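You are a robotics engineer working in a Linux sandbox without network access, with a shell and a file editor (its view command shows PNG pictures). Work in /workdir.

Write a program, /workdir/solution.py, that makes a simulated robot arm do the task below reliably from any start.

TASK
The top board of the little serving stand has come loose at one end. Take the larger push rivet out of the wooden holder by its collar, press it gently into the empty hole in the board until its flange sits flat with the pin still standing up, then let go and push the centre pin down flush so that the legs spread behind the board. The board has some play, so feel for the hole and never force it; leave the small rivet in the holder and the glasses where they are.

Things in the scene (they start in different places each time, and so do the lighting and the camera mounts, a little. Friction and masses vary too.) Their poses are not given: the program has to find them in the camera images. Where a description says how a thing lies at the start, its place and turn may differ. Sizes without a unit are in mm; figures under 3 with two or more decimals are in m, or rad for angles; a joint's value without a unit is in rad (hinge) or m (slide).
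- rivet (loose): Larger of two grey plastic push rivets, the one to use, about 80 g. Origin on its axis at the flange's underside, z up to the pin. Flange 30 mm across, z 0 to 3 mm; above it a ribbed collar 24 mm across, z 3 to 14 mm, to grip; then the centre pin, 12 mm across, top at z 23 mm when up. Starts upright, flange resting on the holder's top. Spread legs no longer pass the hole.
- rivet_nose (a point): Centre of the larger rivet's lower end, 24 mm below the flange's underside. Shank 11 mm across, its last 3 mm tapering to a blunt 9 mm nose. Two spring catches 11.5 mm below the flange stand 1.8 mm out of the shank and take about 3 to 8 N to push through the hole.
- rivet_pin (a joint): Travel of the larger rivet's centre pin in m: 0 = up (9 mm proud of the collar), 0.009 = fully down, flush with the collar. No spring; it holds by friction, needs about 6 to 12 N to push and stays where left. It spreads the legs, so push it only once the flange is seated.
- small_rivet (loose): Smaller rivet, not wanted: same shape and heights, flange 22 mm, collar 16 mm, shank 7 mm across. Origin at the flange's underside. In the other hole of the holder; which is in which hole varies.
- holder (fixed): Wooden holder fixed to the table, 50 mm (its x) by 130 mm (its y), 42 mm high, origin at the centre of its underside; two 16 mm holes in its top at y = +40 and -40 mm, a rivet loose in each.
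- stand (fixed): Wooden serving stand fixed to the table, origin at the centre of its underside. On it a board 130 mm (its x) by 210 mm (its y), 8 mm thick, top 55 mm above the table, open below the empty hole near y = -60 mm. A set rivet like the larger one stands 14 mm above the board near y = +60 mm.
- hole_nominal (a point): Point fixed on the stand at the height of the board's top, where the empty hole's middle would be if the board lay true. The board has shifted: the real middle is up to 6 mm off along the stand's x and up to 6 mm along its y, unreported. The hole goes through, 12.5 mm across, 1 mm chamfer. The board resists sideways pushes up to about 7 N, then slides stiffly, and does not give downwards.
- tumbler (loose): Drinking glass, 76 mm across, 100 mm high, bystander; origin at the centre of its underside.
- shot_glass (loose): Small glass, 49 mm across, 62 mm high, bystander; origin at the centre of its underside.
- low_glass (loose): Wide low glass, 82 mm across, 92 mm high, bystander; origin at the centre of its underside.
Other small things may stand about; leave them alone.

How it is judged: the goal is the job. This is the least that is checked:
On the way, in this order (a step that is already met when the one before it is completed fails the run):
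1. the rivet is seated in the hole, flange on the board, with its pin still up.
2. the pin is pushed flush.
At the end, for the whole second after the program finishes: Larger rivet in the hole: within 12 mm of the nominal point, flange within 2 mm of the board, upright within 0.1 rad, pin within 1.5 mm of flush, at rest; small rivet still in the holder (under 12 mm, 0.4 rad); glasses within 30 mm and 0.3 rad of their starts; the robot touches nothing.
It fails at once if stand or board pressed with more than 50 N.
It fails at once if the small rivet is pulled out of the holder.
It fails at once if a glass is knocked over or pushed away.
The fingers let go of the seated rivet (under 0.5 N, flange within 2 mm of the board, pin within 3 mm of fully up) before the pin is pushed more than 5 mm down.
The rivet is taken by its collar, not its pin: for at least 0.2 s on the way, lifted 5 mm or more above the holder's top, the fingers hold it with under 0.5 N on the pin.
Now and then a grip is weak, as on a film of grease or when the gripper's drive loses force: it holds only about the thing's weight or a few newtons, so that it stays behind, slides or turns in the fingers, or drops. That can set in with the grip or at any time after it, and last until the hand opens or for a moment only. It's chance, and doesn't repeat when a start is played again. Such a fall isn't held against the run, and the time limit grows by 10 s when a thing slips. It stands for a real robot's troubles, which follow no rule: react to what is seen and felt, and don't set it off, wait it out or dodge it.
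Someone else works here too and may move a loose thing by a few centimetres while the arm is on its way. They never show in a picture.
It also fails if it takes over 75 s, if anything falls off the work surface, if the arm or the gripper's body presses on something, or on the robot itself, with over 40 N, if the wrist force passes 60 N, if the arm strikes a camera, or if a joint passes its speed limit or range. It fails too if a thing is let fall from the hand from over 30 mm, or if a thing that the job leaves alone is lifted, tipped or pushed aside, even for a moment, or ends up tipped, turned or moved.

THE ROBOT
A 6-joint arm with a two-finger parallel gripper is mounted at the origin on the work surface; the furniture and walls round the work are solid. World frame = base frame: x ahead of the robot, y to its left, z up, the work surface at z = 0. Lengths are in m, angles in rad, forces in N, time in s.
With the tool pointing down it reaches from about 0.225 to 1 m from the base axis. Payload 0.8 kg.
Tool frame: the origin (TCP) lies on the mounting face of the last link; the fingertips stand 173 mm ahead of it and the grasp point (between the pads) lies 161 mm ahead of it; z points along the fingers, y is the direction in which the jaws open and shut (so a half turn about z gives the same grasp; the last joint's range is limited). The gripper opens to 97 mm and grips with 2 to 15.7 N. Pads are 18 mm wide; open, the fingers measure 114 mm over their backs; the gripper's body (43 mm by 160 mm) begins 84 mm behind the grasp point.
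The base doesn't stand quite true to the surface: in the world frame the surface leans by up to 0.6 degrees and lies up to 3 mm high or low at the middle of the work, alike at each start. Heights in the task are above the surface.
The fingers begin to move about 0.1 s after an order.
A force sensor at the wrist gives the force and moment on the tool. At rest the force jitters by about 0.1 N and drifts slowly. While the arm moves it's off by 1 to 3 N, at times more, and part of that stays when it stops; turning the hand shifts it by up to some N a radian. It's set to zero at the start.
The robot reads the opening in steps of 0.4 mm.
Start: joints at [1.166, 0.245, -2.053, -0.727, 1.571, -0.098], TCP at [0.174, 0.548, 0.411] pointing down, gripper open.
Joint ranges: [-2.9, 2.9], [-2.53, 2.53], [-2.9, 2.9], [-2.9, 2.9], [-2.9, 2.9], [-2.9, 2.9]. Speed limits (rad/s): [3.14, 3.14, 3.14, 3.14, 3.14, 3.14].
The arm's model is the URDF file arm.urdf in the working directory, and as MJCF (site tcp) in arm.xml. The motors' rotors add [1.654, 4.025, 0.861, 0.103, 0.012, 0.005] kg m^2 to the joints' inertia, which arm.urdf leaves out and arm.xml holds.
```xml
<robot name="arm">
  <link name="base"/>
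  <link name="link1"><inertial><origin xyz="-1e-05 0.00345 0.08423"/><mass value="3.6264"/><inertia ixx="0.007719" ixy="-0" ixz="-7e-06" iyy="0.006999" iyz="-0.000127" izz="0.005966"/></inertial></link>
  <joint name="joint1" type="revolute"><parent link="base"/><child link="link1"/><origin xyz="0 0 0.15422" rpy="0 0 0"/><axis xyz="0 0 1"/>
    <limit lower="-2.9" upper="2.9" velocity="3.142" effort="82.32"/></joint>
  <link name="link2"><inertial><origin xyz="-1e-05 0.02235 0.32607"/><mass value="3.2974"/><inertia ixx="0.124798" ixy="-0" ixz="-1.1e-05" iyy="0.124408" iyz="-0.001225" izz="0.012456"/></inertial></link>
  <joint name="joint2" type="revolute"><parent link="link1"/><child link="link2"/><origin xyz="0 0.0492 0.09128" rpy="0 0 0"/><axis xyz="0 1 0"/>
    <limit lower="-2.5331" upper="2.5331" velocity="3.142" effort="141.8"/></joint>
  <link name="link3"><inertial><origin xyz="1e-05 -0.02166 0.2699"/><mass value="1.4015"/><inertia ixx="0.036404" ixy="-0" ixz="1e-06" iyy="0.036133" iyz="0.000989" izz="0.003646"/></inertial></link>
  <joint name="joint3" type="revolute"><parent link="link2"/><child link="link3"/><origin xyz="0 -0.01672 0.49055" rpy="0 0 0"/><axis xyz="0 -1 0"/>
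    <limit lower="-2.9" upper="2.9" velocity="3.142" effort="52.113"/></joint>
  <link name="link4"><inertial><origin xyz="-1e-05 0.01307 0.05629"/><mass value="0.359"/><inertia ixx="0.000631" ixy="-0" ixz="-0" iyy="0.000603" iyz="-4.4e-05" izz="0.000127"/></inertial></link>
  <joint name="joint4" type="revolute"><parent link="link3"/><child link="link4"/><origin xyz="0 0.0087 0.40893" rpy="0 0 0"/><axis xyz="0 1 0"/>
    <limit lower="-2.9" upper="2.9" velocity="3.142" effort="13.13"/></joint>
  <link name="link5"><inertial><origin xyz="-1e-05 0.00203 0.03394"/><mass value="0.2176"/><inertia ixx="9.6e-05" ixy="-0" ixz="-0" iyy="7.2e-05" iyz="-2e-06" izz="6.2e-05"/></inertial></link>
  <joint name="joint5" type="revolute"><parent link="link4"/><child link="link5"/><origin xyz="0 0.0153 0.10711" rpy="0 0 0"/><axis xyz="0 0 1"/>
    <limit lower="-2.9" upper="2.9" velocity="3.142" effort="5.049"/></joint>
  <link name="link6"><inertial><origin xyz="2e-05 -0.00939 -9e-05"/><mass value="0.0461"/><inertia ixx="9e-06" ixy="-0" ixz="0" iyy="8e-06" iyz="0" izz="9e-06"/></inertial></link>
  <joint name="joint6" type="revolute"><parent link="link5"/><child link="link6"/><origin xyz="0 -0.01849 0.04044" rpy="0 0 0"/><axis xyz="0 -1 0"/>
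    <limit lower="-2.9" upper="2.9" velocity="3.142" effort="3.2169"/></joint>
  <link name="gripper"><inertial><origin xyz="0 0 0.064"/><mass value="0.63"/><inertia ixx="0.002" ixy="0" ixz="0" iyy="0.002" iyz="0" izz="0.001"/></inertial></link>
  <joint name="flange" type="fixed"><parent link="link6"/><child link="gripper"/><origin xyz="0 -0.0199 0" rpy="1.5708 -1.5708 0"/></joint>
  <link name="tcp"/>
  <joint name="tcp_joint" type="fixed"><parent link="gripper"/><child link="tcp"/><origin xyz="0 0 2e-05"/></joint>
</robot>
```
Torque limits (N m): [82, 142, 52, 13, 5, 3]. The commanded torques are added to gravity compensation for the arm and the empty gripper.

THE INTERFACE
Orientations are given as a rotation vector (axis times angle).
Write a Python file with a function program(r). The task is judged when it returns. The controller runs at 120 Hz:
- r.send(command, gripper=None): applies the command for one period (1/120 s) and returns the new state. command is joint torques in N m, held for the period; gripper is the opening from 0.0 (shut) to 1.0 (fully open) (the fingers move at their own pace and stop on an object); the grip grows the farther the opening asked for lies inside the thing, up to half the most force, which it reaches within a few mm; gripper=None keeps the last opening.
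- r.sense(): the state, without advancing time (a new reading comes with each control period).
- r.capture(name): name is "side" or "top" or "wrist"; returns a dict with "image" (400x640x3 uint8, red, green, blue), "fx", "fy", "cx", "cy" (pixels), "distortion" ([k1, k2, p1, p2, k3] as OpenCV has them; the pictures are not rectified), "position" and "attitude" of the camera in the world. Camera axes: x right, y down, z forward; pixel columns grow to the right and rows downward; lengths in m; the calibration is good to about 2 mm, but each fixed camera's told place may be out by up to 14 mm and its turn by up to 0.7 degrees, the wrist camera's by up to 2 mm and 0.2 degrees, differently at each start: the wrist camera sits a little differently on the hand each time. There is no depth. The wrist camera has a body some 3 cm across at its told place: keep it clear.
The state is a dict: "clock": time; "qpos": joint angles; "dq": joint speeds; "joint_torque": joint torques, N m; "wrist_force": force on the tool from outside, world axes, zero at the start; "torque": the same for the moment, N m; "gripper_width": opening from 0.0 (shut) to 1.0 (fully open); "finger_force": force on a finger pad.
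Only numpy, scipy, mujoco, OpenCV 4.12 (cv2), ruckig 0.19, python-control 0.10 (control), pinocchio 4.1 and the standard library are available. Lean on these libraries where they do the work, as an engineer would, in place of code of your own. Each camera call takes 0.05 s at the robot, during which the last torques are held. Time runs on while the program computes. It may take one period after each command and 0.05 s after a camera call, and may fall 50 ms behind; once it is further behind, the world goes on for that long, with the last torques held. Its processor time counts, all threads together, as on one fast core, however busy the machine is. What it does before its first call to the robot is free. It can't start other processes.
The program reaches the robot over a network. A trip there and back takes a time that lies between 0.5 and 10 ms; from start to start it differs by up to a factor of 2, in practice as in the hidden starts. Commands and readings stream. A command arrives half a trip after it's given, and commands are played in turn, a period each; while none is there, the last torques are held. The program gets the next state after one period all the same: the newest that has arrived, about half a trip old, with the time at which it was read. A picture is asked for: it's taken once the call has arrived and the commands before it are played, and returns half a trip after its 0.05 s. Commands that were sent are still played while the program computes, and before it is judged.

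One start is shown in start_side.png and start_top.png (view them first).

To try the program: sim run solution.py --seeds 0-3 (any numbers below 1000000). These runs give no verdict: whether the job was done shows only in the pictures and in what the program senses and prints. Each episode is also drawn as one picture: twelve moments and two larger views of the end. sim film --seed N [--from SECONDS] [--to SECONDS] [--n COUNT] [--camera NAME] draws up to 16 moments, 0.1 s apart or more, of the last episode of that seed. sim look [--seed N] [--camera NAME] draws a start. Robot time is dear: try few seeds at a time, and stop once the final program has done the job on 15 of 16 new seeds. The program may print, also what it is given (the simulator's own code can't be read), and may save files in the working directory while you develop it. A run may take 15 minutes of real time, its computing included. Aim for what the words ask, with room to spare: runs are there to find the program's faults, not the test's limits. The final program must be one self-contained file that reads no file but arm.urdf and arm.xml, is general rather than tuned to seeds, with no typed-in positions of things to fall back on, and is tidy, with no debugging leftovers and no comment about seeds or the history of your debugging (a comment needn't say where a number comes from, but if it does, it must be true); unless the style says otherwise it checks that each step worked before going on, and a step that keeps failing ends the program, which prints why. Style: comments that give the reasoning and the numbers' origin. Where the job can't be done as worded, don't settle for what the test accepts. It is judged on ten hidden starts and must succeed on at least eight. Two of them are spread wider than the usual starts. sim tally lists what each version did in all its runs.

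```bash
cd /workdir; ls -la; cat arm.xml; sim --help; nproc
```

View /workdir/start_side.png

View /workdir/start_top.png

```text
total 864
drwxr-xr-x  3 agent agent   4096 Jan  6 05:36 .
drwxr-xr-x 23 root  root    4096 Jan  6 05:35 ..
-rw-r--r--  1 agent agent   3023 Jan  1  1970 arm.urdf
-rw-r--r--  1 agent agent   2064 Jan  1  1970 arm.xml
drwxr-xr-x  2 agent agent   4096 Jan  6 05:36 pics
-rw-r--r--  1 agent agent 423425 Jan  1  1970 start_side.png
-rw-r--r--  1 agent agent 437353 Jan  1  1970 start_top.png
<mujoco model="arm">
  <compiler angle="radian" eulerseq="XYZ"/>
  <worldbody>
    <body name="link1" pos="0 0 0.15422" euler="0 0 0">
      <joint name="joint1" axis="0 0 1" range="-2.9 2.9" armature="1.65"/>
      <inertial pos="-1e-05 0.00345 0.08423" mass="3.6264" fullinertia="0.007719 0.006999 0.005966 -0 -7e-06 -0.000127"/>
      <body name="link2" pos="0 0.0492 0.09128" euler="0 0 0">
        <joint name="joint2" axis="0 1 0" range="-2.5331 2.5331" armature="4.02"/>
        <inertial pos="-1e-05 0.02235 0.32607" mass="3.2974" fullinertia="0.124798 0.124408 0.012456 -0 -1.1e-05 -0.001225"/>
        <body name="link3" pos="0 -0.01672 0.49055" euler="0 0 0">
          <joint name="joint3" axis="0 -1 0" range="-2.9 2.9" armature="0.861"/>
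          <inertial pos="1e-05 -0.02166 0.2699" mass="1.4015" fullinertia="0.036404 0.036133 0.003646 -0 1e-06 0.000989"/>
          <body name="link4" pos="0 0.0087 0.40893" euler="0 0 0">
            <joint name="joint4" axis="0 1 0" range="-2.9 2.9" armature="0.103"/>
            <inertial pos="-1e-05 0.01307 0.05629" mass="0.359" fullinertia="0.000631 0.000603 0.000127 -0 -0 -4.4e-05"/>
            <body name="link5" pos="0 0.0153 0.10711" euler="0 0 0">
              <joint name="joint5" axis="0 0 1" range="-2.9 2.9" armature="0.012"/>
              <inertial pos="-1e-05 0.00203 0.03394" mass="0.2176" fullinertia="9.6e-05 7.2e-05 6.2e-05 -0 -0 -2e-06"/>
              <body name="link6" pos="0 -0.01849 0.04044" euler="0 0 0">
                <joint name="joint6" axis="0 -1 0" range="-2.9 2.9" armature="0.00462"/>
                <inertial pos="2e-05 -0.00939 -9e-05" mass="0.0461" fullinertia="9e-06 8e-06 9e-06 -0 0 0"/>
                <body name="gripper" pos="0 -0.0199 0" euler="1.5708 -1.5708 0">
                  <inertial pos="0 0 0.064" mass="0.63" diaginertia="0.002 0.002 0.001"/>
                  <site name="tcp" pos="0 0 2e-05"/>
                </body>
              </body>
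            </body>
          </body>
        </body>
      </body>
    </body>
  </worldbody>
</mujoco>usage: sim [-h] {run,look,film,tally} ...

positional arguments:
  {run,look,film,tally}

options:
  -h, --help            show this help message and exit
4
```

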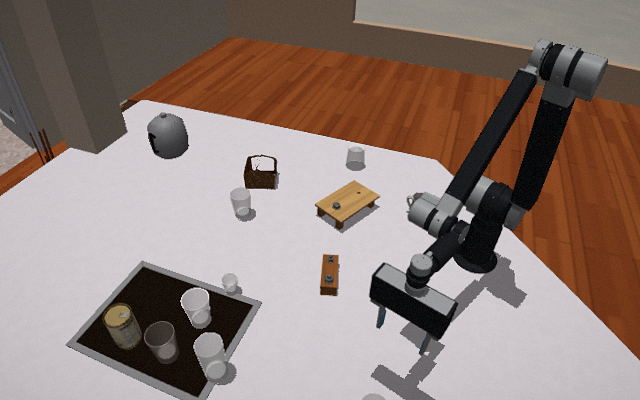

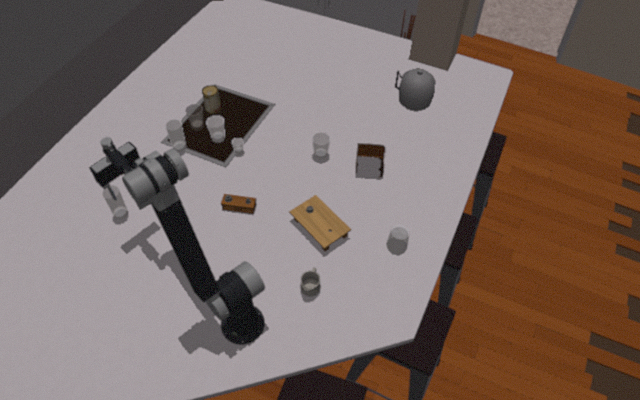

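```bash
cd /workdir; for c in run look film tally; do sim $c -h; done; for s in 1 2 3 4 5 6; do sim look --seed $s; done; ls pics; python -c "import matplotlib" 
```

```text
usage: sim run [-h] [--seeds SEEDS] [--film] program

positional arguments:
  program

options:
  -h, --help     show this help message and exit
  --seeds SEEDS
  --film
usage: sim look [-h] [--seed SEED] [--camera CAMERA]

options:
  -h, --help       show this help message and exit
  --seed SEED
  --camera CAMERA
usage: sim film [-h] [--seed SEED] [--from START] [--to STOP] [--n N]
                [--camera CAMERA]

options:
  -h, --help       show this help message and exit
  --seed SEED
  --from START
  --to STOP
  --n N
  --camera CAMERA
usage: sim tally [-h] [program]

positional arguments:
  program

options:
  -h, --help  show this help message and exit
picture: /workdir/pics/look_1.png
picture: /workdir/pics/look_2.png
picture: /workdir/pics/look_3.png
picture: /workdir/pics/look_4.png
picture: /workdir/pics/look_5.png
picture: /workdir/pics/look_6.png
look_1.png
look_2.png
look_3.png
look_4.png
look_5.png
look_6.png
```

```bash
cd /workdir; python -c "
import cv2,numpy as np
I=[cv2.imread(f'pics/look_{i}.png') for i in range(1,7)]
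print(I[0].shape)
cv2.imwrite('m.png',np.vstack([np.hstack(I[i:i+2]) for i in (0,2,4)]))"
```

View /workdir/m.png

```text
(400, 640, 3)
```

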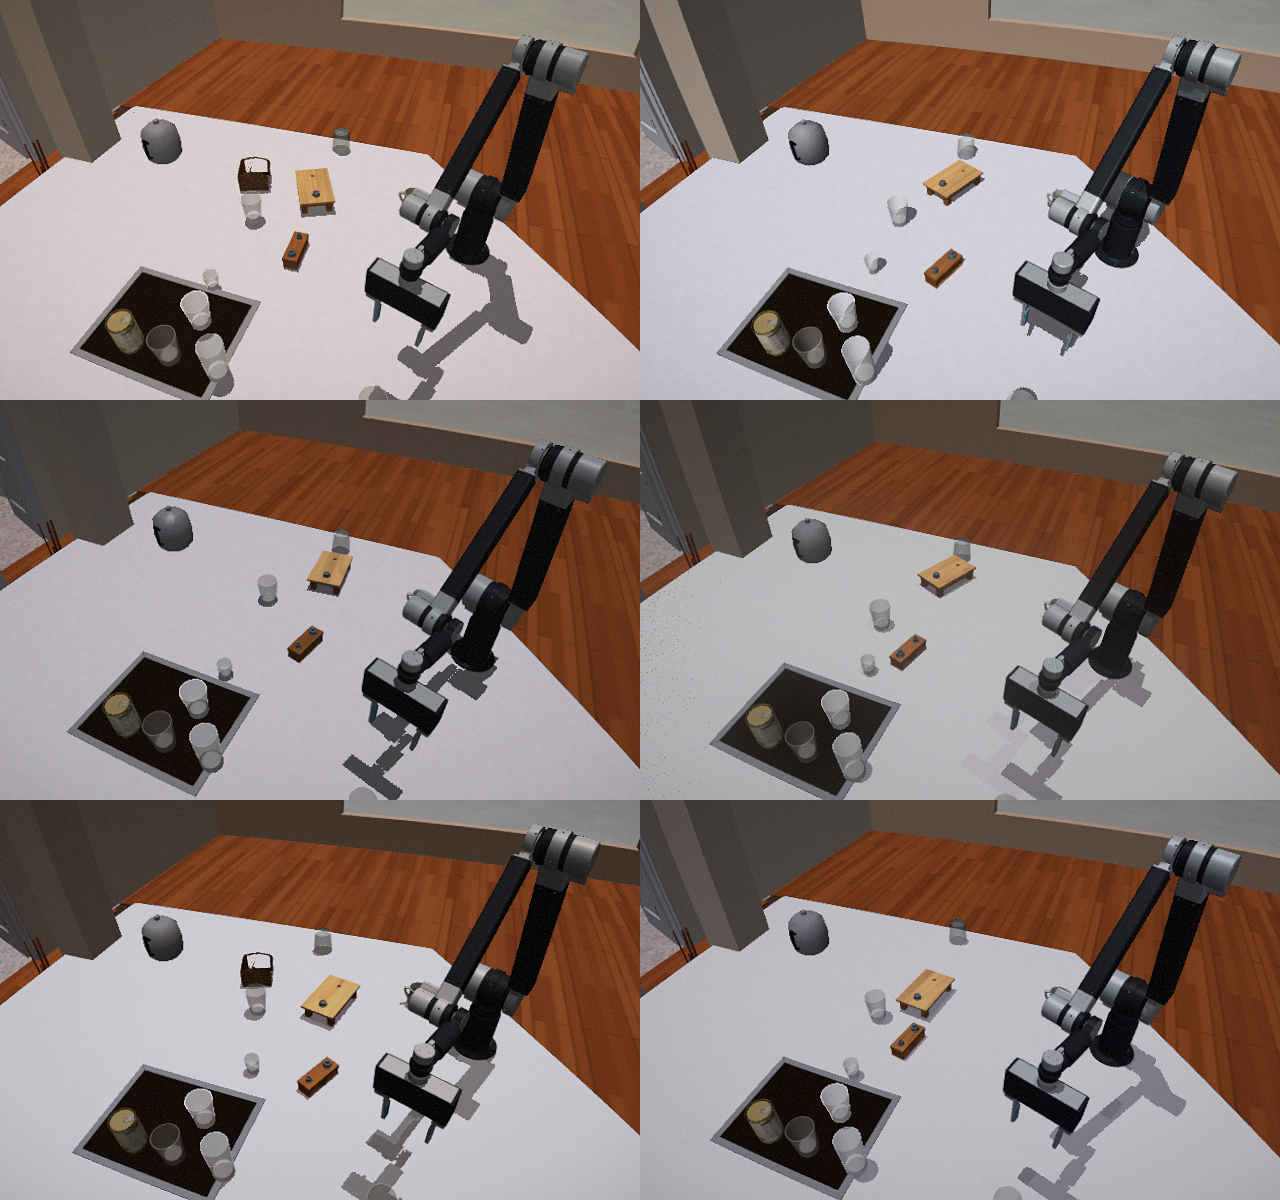

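```bash
cd /workdir; mkdir -p d; cat > probe.py <<'E'
import numpy as np, pickle, cv2, mujoco
def program(r):
    s=r.sense(); print(s)
    m=mujoco.MjModel.from_xml_path('arm.xml'); d=mujoco.MjData(m); d.qpos[:]=s['qpos']; mujoco.mj_forward(m,d)
    p=d.site_xpos[0]; R=d.site_xmat[0].reshape(3,3); print(p,R)
    for n in ('side','top','wrist'):
        c=r.capture(n); cv2.imwrite(f'd/p_{n}.png',c['image'][...,::-1]); print(n,{k:v for k,v in c.items() if k!='image'})
    print(R.T@(c['position']-p), R.T@cv2.Rodrigues(np.array(c['attitude']))[0])
    for i in range(10): s=r.send(np.zeros(6)); print(s['clock'],s['qpos'],s['dq'],s['joint_torque'])
E
sim run probe.py --seeds 0
```

View /workdir/d/p_wrist.png

```text
seed 0: ran (1.54 s)
  peaks (forces smoothed over 0.04 s; joint_speed as a share of its limit): {'wrist_N': 0.04, 'joint_speed': 0.0}
  printed:
    {'clock': 0.0, 'qpos': array([ 1.16560599,  0.24579309, -2.05322469, -0.72617882,  1.57080723,
           -0.09840755]), 'dq': array([ 6.24977844e-04, -3.60988272e-04, -1.26208202e-03, -5.22526913e-04,
           -1.03718833e-03, -4.00095877e-05]), 'joint_torque': array([-1.26616515e-01, -1.35505001e+01,  8.02106382e+00, -1.50237670e+00,
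           -8.23298989e-03,  6.41726448e-03]), 'wrist_force': array([0., 0., 0.]), 'torque': array([-3.56565550e-05, -5.01699120e-04,  3.03483015e-04]), 'finger_force': 0.0, 'gripper_width': 1.0015948632974316}
    [0.17358882 0.54798772 0.41043444] [[ 3.01995883e-01  9.53308878e-01 -8.18714348e-04]
     [ 9.53307064e-01 -3.01996916e-01 -1.87182169e-03]
     [-2.03167344e-03 -2.15203730e-04 -9.99997913e-01]]
    side {'fx': 414.6294422495366, 'fy': 414.6294422495366, 'cx': 319.26271514915334, 'cy': 200.34000682934808, 'distortion': array([-0.0932444,  0.       ,  0.       ,  0.       ,  0.       ]), 'position': array([0.16202905, 1.06991632, 1.00946476]), 'attitude': array([-0.46183449,  2.68488462, -1.25960626])}
    top {'fx': 522.6731985627724, 'fy': 522.6731985627724, 'cx': 312.9745692867258, 'cy': 202.50251546157324, 'distortion': array([-0.12670381,  0.        ,  0.        ,  0.        ,  0.        ]), 'position': array([-0.54643186, -0.53348667,  1.6621015 ]), 'attitude': array([-2.15063152,  1.35869383, -0.46378809])}
    wrist {'fx': 276.6190191652322, 'fy': 276.6190191652322, 'cx': 323.39298198160793, 'cy': 197.32399314390568, 'distortion': array([0.01378018, 0.        , 0.        , 0.        , 0.        ]), 'position': array([0.17796494, 0.62290704, 0.39096256]), 'attitude': array([ 2.83711661, -0.43801354, -0.06106822])}
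    [ 0.07278225 -0.01844942  0.01932802] [[ 3.57254892e-04 -9.63372426e-01 -2.68166817e-01]
     [ 9.99999882e-01  4.32639742e-04 -2.22019818e-04]
     [ 3.29907393e-04 -2.68166706e-01  9.63372466e-01]]
    0.1667 [ 1.16560905  0.24579683 -2.0532293  -0.72617538  1.57080714 -0.09839992] [ 9.76651136e-05  1.91592510e-03 -8.67791627e-04 -6.78284503e-04
      6.75938416e-04 -1.32547742e-04] [-1.52147342e-01 -1.36015856e+01  8.07069628e+00 -1.47370985e+00
      4.15453028e-03 -1.60841474e-03]
    0.175 [ 1.16561467  0.24579712 -2.05322966 -0.72618035  1.57080845 -0.0983996 ] [ 2.31974003e-04  1.19479315e-03  8.20907020e-05  8.85441233e-04
      3.96877433e-04 -2.35182687e-04] [-1.65192054e-01 -1.36203864e+01  8.09854472e+00 -1.49094631e+00
     -1.00435994e-02 -1.91290768e-02]
    0.1833 [ 1.16561552  0.24579678 -2.05322931 -0.72617831  1.57080919 -0.09839711] [ 2.45839209e-06 -1.87508151e-04 -4.80725151e-04 -1.36069096e-03
      1.15246575e-04  8.02612251e-04] [-1.47589450e-01 -1.36130023e+01  8.06926717e+00 -1.49155787e+00
     -5.13013466e-02  6.05053405e-03]
    0.1917 [ 1.16560317  0.24579059 -2.05323055 -0.72618121  1.57080624 -0.09840614] [ 0.00067636 -0.00094301  0.00047978 -0.00046676 -0.00047331 -0.00102535] [-1.49848628e-01 -1.36308673e+01  8.07885180e+00 -1.52705754e+00
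      8.13075671e-03  1.75696935e-02]
    0.2 [ 1.16561078  0.24579332 -2.0532326  -0.72618117  1.5708051  -0.09839944] [ 0.00119756 -0.00099251  0.00015064 -0.00098113 -0.00015136 -0.00035084] [ -0.14465972 -13.64341148   8.07856351  -1.48524894   0.01403021
       0.02010314]
    0.2083 [ 1.16561072  0.24579264 -2.05323051 -0.726179    1.57080934 -0.09839693] [-1.11875554e-03 -6.68652328e-05  3.28837948e-04 -9.32680413e-04
      7.76546066e-04 -5.64632367e-05] [-1.41110898e-01 -1.36169112e+01  8.09389991e+00 -1.50528724e+00
      1.45653823e-02 -4.75135319e-03]
    0.2167 [ 1.16560583  0.24579834 -2.05322814 -0.72617946  1.57080927 -0.09839626] [-5.97081694e-05  1.31296117e-03 -7.13385240e-05 -6.25780400e-04
      1.06539012e-03 -4.88595381e-04] [-1.42571721e-01 -1.36285635e+01  8.07604613e+00 -1.49834703e+00
      8.15418487e-04  2.01537894e-02]
    0.225 [ 1.1656094   0.24579535 -2.05323064 -0.72618011  1.57080441 -0.09839811] [-0.00043909  0.00012694 -0.00016277  0.00056223  0.00082249  0.00049417] [-1.40088070e-01 -1.36190220e+01  8.07773771e+00 -1.49821793e+00
     -1.50777429e-03  7.01807305e-03]
    0.2333 [ 1.16561013  0.24579109 -2.05323056 -0.7261799   1.5708082  -0.09840214] [-1.92942747e-04  5.63512750e-05  1.44046394e-04  1.26490411e-05
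      7.99863810e-04 -1.96990021e-04] [-1.21299893e-01 -1.36430621e+01  8.07986336e+00 -1.47732682e+00
     -3.55274764e-02 -9.60509332e-03]
    0.2417 [ 1.16561179  0.24579105 -2.05322757 -0.72617865  1.57080229 -0.09840326] [-0.00022024  0.00023088 -0.00092807 -0.00060974 -0.00044908 -0.00057048] [-1.40998898e-01 -1.36244061e+01  8.02694627e+00 -1.48219372e+00
     -1.91904293e-03 -1.00909388e-02]
seed 0 drawn, picture: /workdir/pics/film_1_0.png
1 run
```

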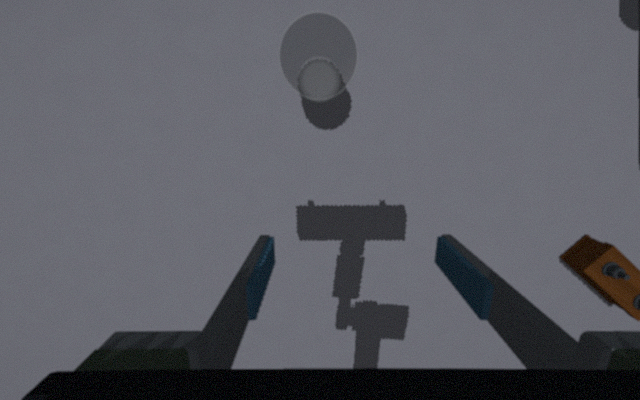

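```bash
cd /workdir; cat > base.py <<'E'
import cv2
import mujoco
import numpy as np
from scipy.optimize import least_squares
from scipy.spatial.transform import Rotation

cv2.setNumThreads(1)
DT = 1 / 120
TIP = 0.173
UP = np.array([0.0, 0.0, 1.0])

def rot(v): return cv2.Rodrigues(np.asarray(v, float))[0]
def rotvec(R): return Rotation.from_matrix(R).as_rotvec()
def down(yaw):
    c, s = np.cos(yaw), np.sin(yaw)
    return np.array([[c, s, 0], [s, -c, 0], [0, 0, -1.0]])

class Picture:
    def __init__(self, shot):
        self.image = shot["image"]
        self.f = np.array([shot["fx"], shot["fy"]]); self.c = np.array([shot["cx"], shot["cy"]])
        self.dist = np.asarray(shot["distortion"], float)
        self.p = np.array(shot["position"], float); self.R = rot(shot["attitude"])
    def project(self, pts):
        v = (np.asarray(pts) - self.p) @ self.R
        n = v[..., :2] / v[..., 2:]
        r2 = np.minimum((n * n).sum(-1, keepdims=True), 2.0)
        return n * (1 + r2*(self.dist[0] + r2*self.dist[1])) * self.f + self.c
    def plan(self, centre, half, step):
        a = np.arange(-half, half + step / 2, step)
        g = np.stack(np.broadcast_arrays(centre[0] + a[None, :], centre[1] + a[:, None], centre[2]), -1)
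        uv = self.project(g).astype(np.float32)
        return cv2.remap(self.image, uv, None, cv2.INTER_LINEAR), g

def coarse(pic, size, z):
    step=0.004
    img,g=pic.plan([0.45,0,z],0.6,step)
    hsv=cv2.cvtColor(cv2.GaussianBlur(img,(3,3),0),cv2.COLOR_RGB2HSV)
    m=((hsv[...,1]>90)&(hsv[...,0]<28)&(hsv[...,2]>45)).astype(np.uint8)
    out=[]
    for c in cv2.findContours(m,cv2.RETR_EXTERNAL,cv2.CHAIN_APPROX_NONE)[0]:
        (u,v),(w,h),a=cv2.minAreaRect(c)
        if w>h: w,h,a=h,w,a+90
        if w<5: continue
        out.append((abs(np.log(w*step/size[0]))+abs(np.log(h*step/size[1])),g[0,0]+[u*step,v*step,0],np.radians(a)))
    return min(out,key=lambda x:x[0])

class Arm:
    def __init__(self, r, m):
        self.r=r; self.m=m; self.d=mujoco.MjData(m); self.s=r.sense()
        self.q=self.s['qpos'].copy(); self.v=np.zeros(6); self.I=np.zeros(6); self.grip=1.0
        self.p,self.R,_=self.fk(self.q); self.log=[]
    def fk(self,q):
        d=self.d; d.qpos[:]=q; mujoco.mj_kinematics(self.m,d); mujoco.mj_comPos(self.m,d)
        R=d.site_xmat[0].reshape(3,3).copy(); p=d.site_xpos[0]+TIP*R[:,2]
        J=np.zeros((6,6)); mujoco.mj_jac(self.m,d,J[:3],J[3:],p,self.m.site_bodyid[0])
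        return p,R,J
    def step(self,p,R):
        q=self.q.copy()
        for _ in range(2):
            p0,R0,J=self.fk(q); q+=np.linalg.solve(J,np.r_[p-p0,rotvec(R@R0.T)])
        v=(q-self.q)/DT; a=(v-self.v)/DT
        d=self.d; d.qpos[:]=q; d.qvel[:]=0; mujoco.mj_forward(self.m,d); g=d.qfrc_bias.copy()
        d.qvel[:]=v; mujoco.mj_forward(self.m,d); M=np.zeros((6,6)); mujoco.mj_fullM(self.m,d,M) if False else None
        def Mx(x):
            o=np.zeros(6); mujoco.mj_mulM(self.m,d,o,x); return o
        e=self.q-self.v*DT-self.s['qpos']; ev=self.v-self.s['dq']
        w=24
        self.I+=Mx(e)*w*w*5*DT
        tau=Mx(a+w*w*e+1.5*w*ev)+self.I+d.qfrc_bias-g
        self.q,self.v,self.p,self.R=q,v,p,R
        self.s=self.r.send(tau,self.grip)
        s=self.s
        self.log.append(np.r_[s['clock'],q,s['qpos'],s['dq'],tau,s['joint_torque'],s['wrist_force'],s['torque'],s['gripper_width'],s['finger_force'],p,self.fk(s['qpos'])[0]])
    def move(self,p,R,T):
        p0,R0=self.p,self.R; w=rotvec(R@R0.T); n=int(T/DT)
        for i in range(1,n+1):
            t=i/n; u=t**3*(10-15*t+6*t*t); self.step(p0+u*(p-p0),rot(u*w)@R0)
    def wait(self,T):
        for i in range(int(T/DT)): self.step(self.p,self.R)
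E
cat base.py > probe.py; cat >> probe.py <<'E'
import pickle,time
def program(r):
    m=mujoco.MjModel.from_xml_path('arm.xml')
    A=Arm(r,m); shots=[]
    def cap(n,tag):
        A.s=r.send(np.zeros(6),A.grip); c=r.capture(n); shots.append((tag,c,r.sense())); return Picture(c)
    top=cap('top','top'); side=cap('side','side')
    t=time.process_time()
    for P in (side,top):
        S=coarse(P,(.13,.21),.055); H=coarse(P,(.05,.13),.042); print(S,H)
    print(time.process_time()-t, r.sense()['clock'])
    A.wait(.1)
    for name,O in (('H',H),('S',S)):
        c=O[1]; y=np.arctan2(c[1],c[0])
        A.move(np.r_[c[:2],.2],down(y),2); A.wait(.4); cap('wrist',name+'0')
        A.move(np.r_[c[:2],.12],down(y),.8); A.wait(.4); cap('wrist',name+'1')
        A.move(np.r_[c[:2],.12],down(y+1.2),1.2); A.wait(.4); cap('wrist',name+'2')
        A.move(np.r_[c[:2],.12],down(y-1.2),1.8); A.wait(.4); cap('wrist',name+'3')
    A.grip=0; A.wait(1.5); cap('wrist','closed')
    A.move(A.p+[0,0,.02],A.R,2);A.move(A.p-[0,0,.02],A.R,2)
    pickle.dump((shots,np.array(A.log)),open('d/probe_%d.pkl'%int(time.time()*1000%1e9),'wb'))
E
sim run probe.py --seeds 0-1; ls d
```

```text
seed 0: stopped at 1.14 s: joint 4 passed its speed limit (1.14 s)
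  peaks (forces smoothed over 0.04 s; joint_speed as a share of its limit): {'wrist_N': 1.45, 'joint_speed': 1.1}
  printed:
    (np.float64(0.30349682854918014), array([ 0.66232672, -0.11525366,  0.055     ]), np.float64(2.666581920499445)) (np.float64(0.16557380369035934), array([0.49923077, 0.31215381, 0.042     ]), np.float64(0.5880025994509304))
    (np.float64(0.10293861091908736), array([ 0.68869769, -0.18425711,  0.055     ]), np.float64(2.655970555136024)) (np.float64(0.1854032108156875), array([-0.0137168 , -0.36775221,  0.042     ]), np.float64(0.7188299219478822))
    0.033290056999999984 0.125
seed 1: stopped at 1.15 s: joint 4 passed its speed limit (1.15 s)
  peaks (forces smoothed over 0.04 s; joint_speed as a share of its limit): {'wrist_N': 1.52, 'joint_speed': 1.15}
  printed:
    (np.float64(0.1573344849643057), array([ 0.83760004, -0.09520001,  0.055     ]), np.float64(0.46364759064071176)) (np.float64(0.36545798018883763), array([0.53785223, 0.21865845, 0.042     ]), np.float64(0.05549850445065074))
    (np.float64(0.17175718101447862), array([ 0.56468787, -0.09167419,  0.055     ]), np.float64(0.44237425985315876)) (np.float64(0.2259082406974474), array([-0.03334805, -0.34961325,  0.042     ]), np.float64(0.7328151129382697))
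    0.02998865199999995 0.125
seed 0 drawn, picture: /workdir/pics/film_3_0.png
seed 1 drawn, picture: /workdir/pics/film_3_1.png
2 run
p_side.png
p_top.png
p_wrist.png
```

```bash
cd /workdir; cat > t.py <<'E'
from base import *
side=dict(fx=414.63,fy=414.63,cx=319.26,cy=200.34,distortion=[-0.0932,0,0,0,0],position=[0.16202905, 1.06991632, 1.00946476],attitude=[-0.46183449,  2.68488462, -1.25960626])
top=dict(fx=522.67,fy=522.67,cx=312.97,cy=202.5,distortion=[-0.1267,0,0,0,0],position=[-0.54643186, -0.53348667,  1.6621015],attitude=[-2.15063152,  1.35869383, -0.46378809])
o=[]
for n,c in (('side',side),('top',top)):
    P=Picture(dict(c,image=cv2.imread(f'd/p_{n}.png')[...,::-1].copy()))
    img,g=P.plan([.45,0,.05],.6,.002); hsv=cv2.cvtColor(img,cv2.COLOR_RGB2HSV)
    o.append(np.hstack([img[...,::-1],cv2.cvtColor(hsv[...,1],cv2.COLOR_GRAY2BGR)]))
cv2.imwrite('m.png',np.vstack(o))
E
python t.py
```

View /workdir/m.png

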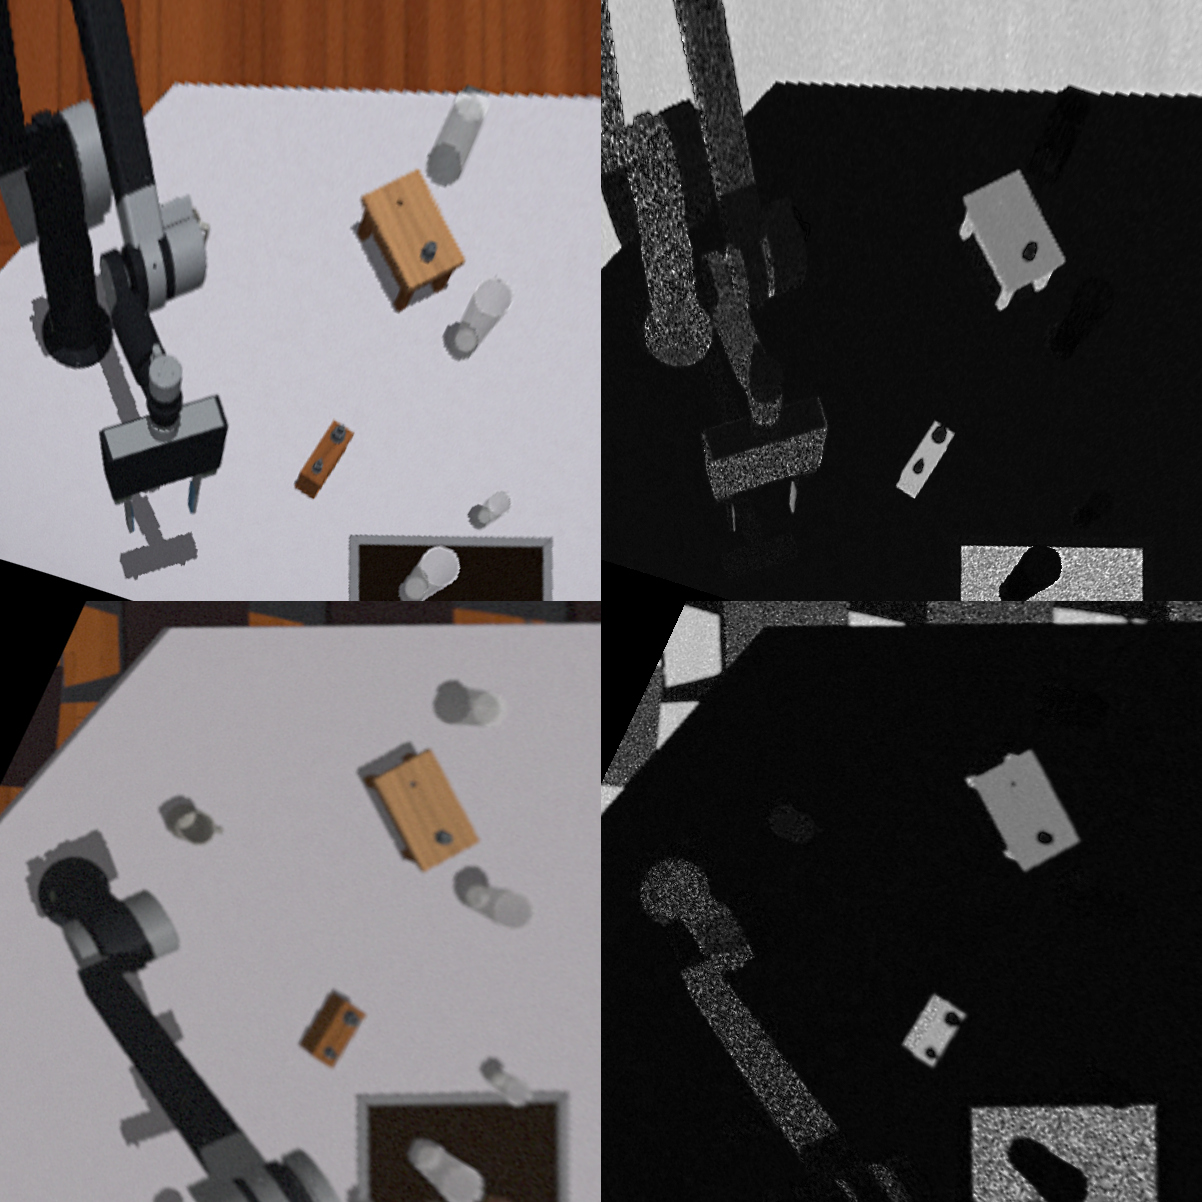

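```bash
cd /workdir; mkdir -p L; time for s in $(seq 0 23); do for c in side top; do f=$(sim look --seed $s --camera $c | awk '{print $2}'); cp $f L/${c}_$s.png; done; done
cat > t.py <<'E'
from base import *
side=dict(fx=414.63,fy=414.63,cx=319.26,cy=200.34,distortion=[-0.0932,0,0,0,0],position=[0.16202905, 1.06991632, 1.00946476],attitude=[-0.46183449,  2.68488462, -1.25960626])
top=dict(fx=522.67,fy=522.67,cx=312.97,cy=202.5,distortion=[-0.1267,0,0,0,0],position=[-0.54643186, -0.53348667,  1.6621015],attitude=[-2.15063152,  1.35869383, -0.46378809])
o=[]
for s in range(24):
  for n,c in (('side',side),('top',top)):
    P=Picture(dict(c,image=cv2.imread(f'L/{n}_{s}.png')[...,::-1].copy()))
    img,g=P.plan([.5,0,.05],.5,.005); o.append(img[...,::-1])
cv2.imwrite('m.png',np.vstack([np.hstack(o[i:i+8]) for i in range(0,48,8)]))
E
python t.py
```

View /workdir/m.png

```text

real	1m5.091s
user	0m1.272s
sys	0m0.485s
```

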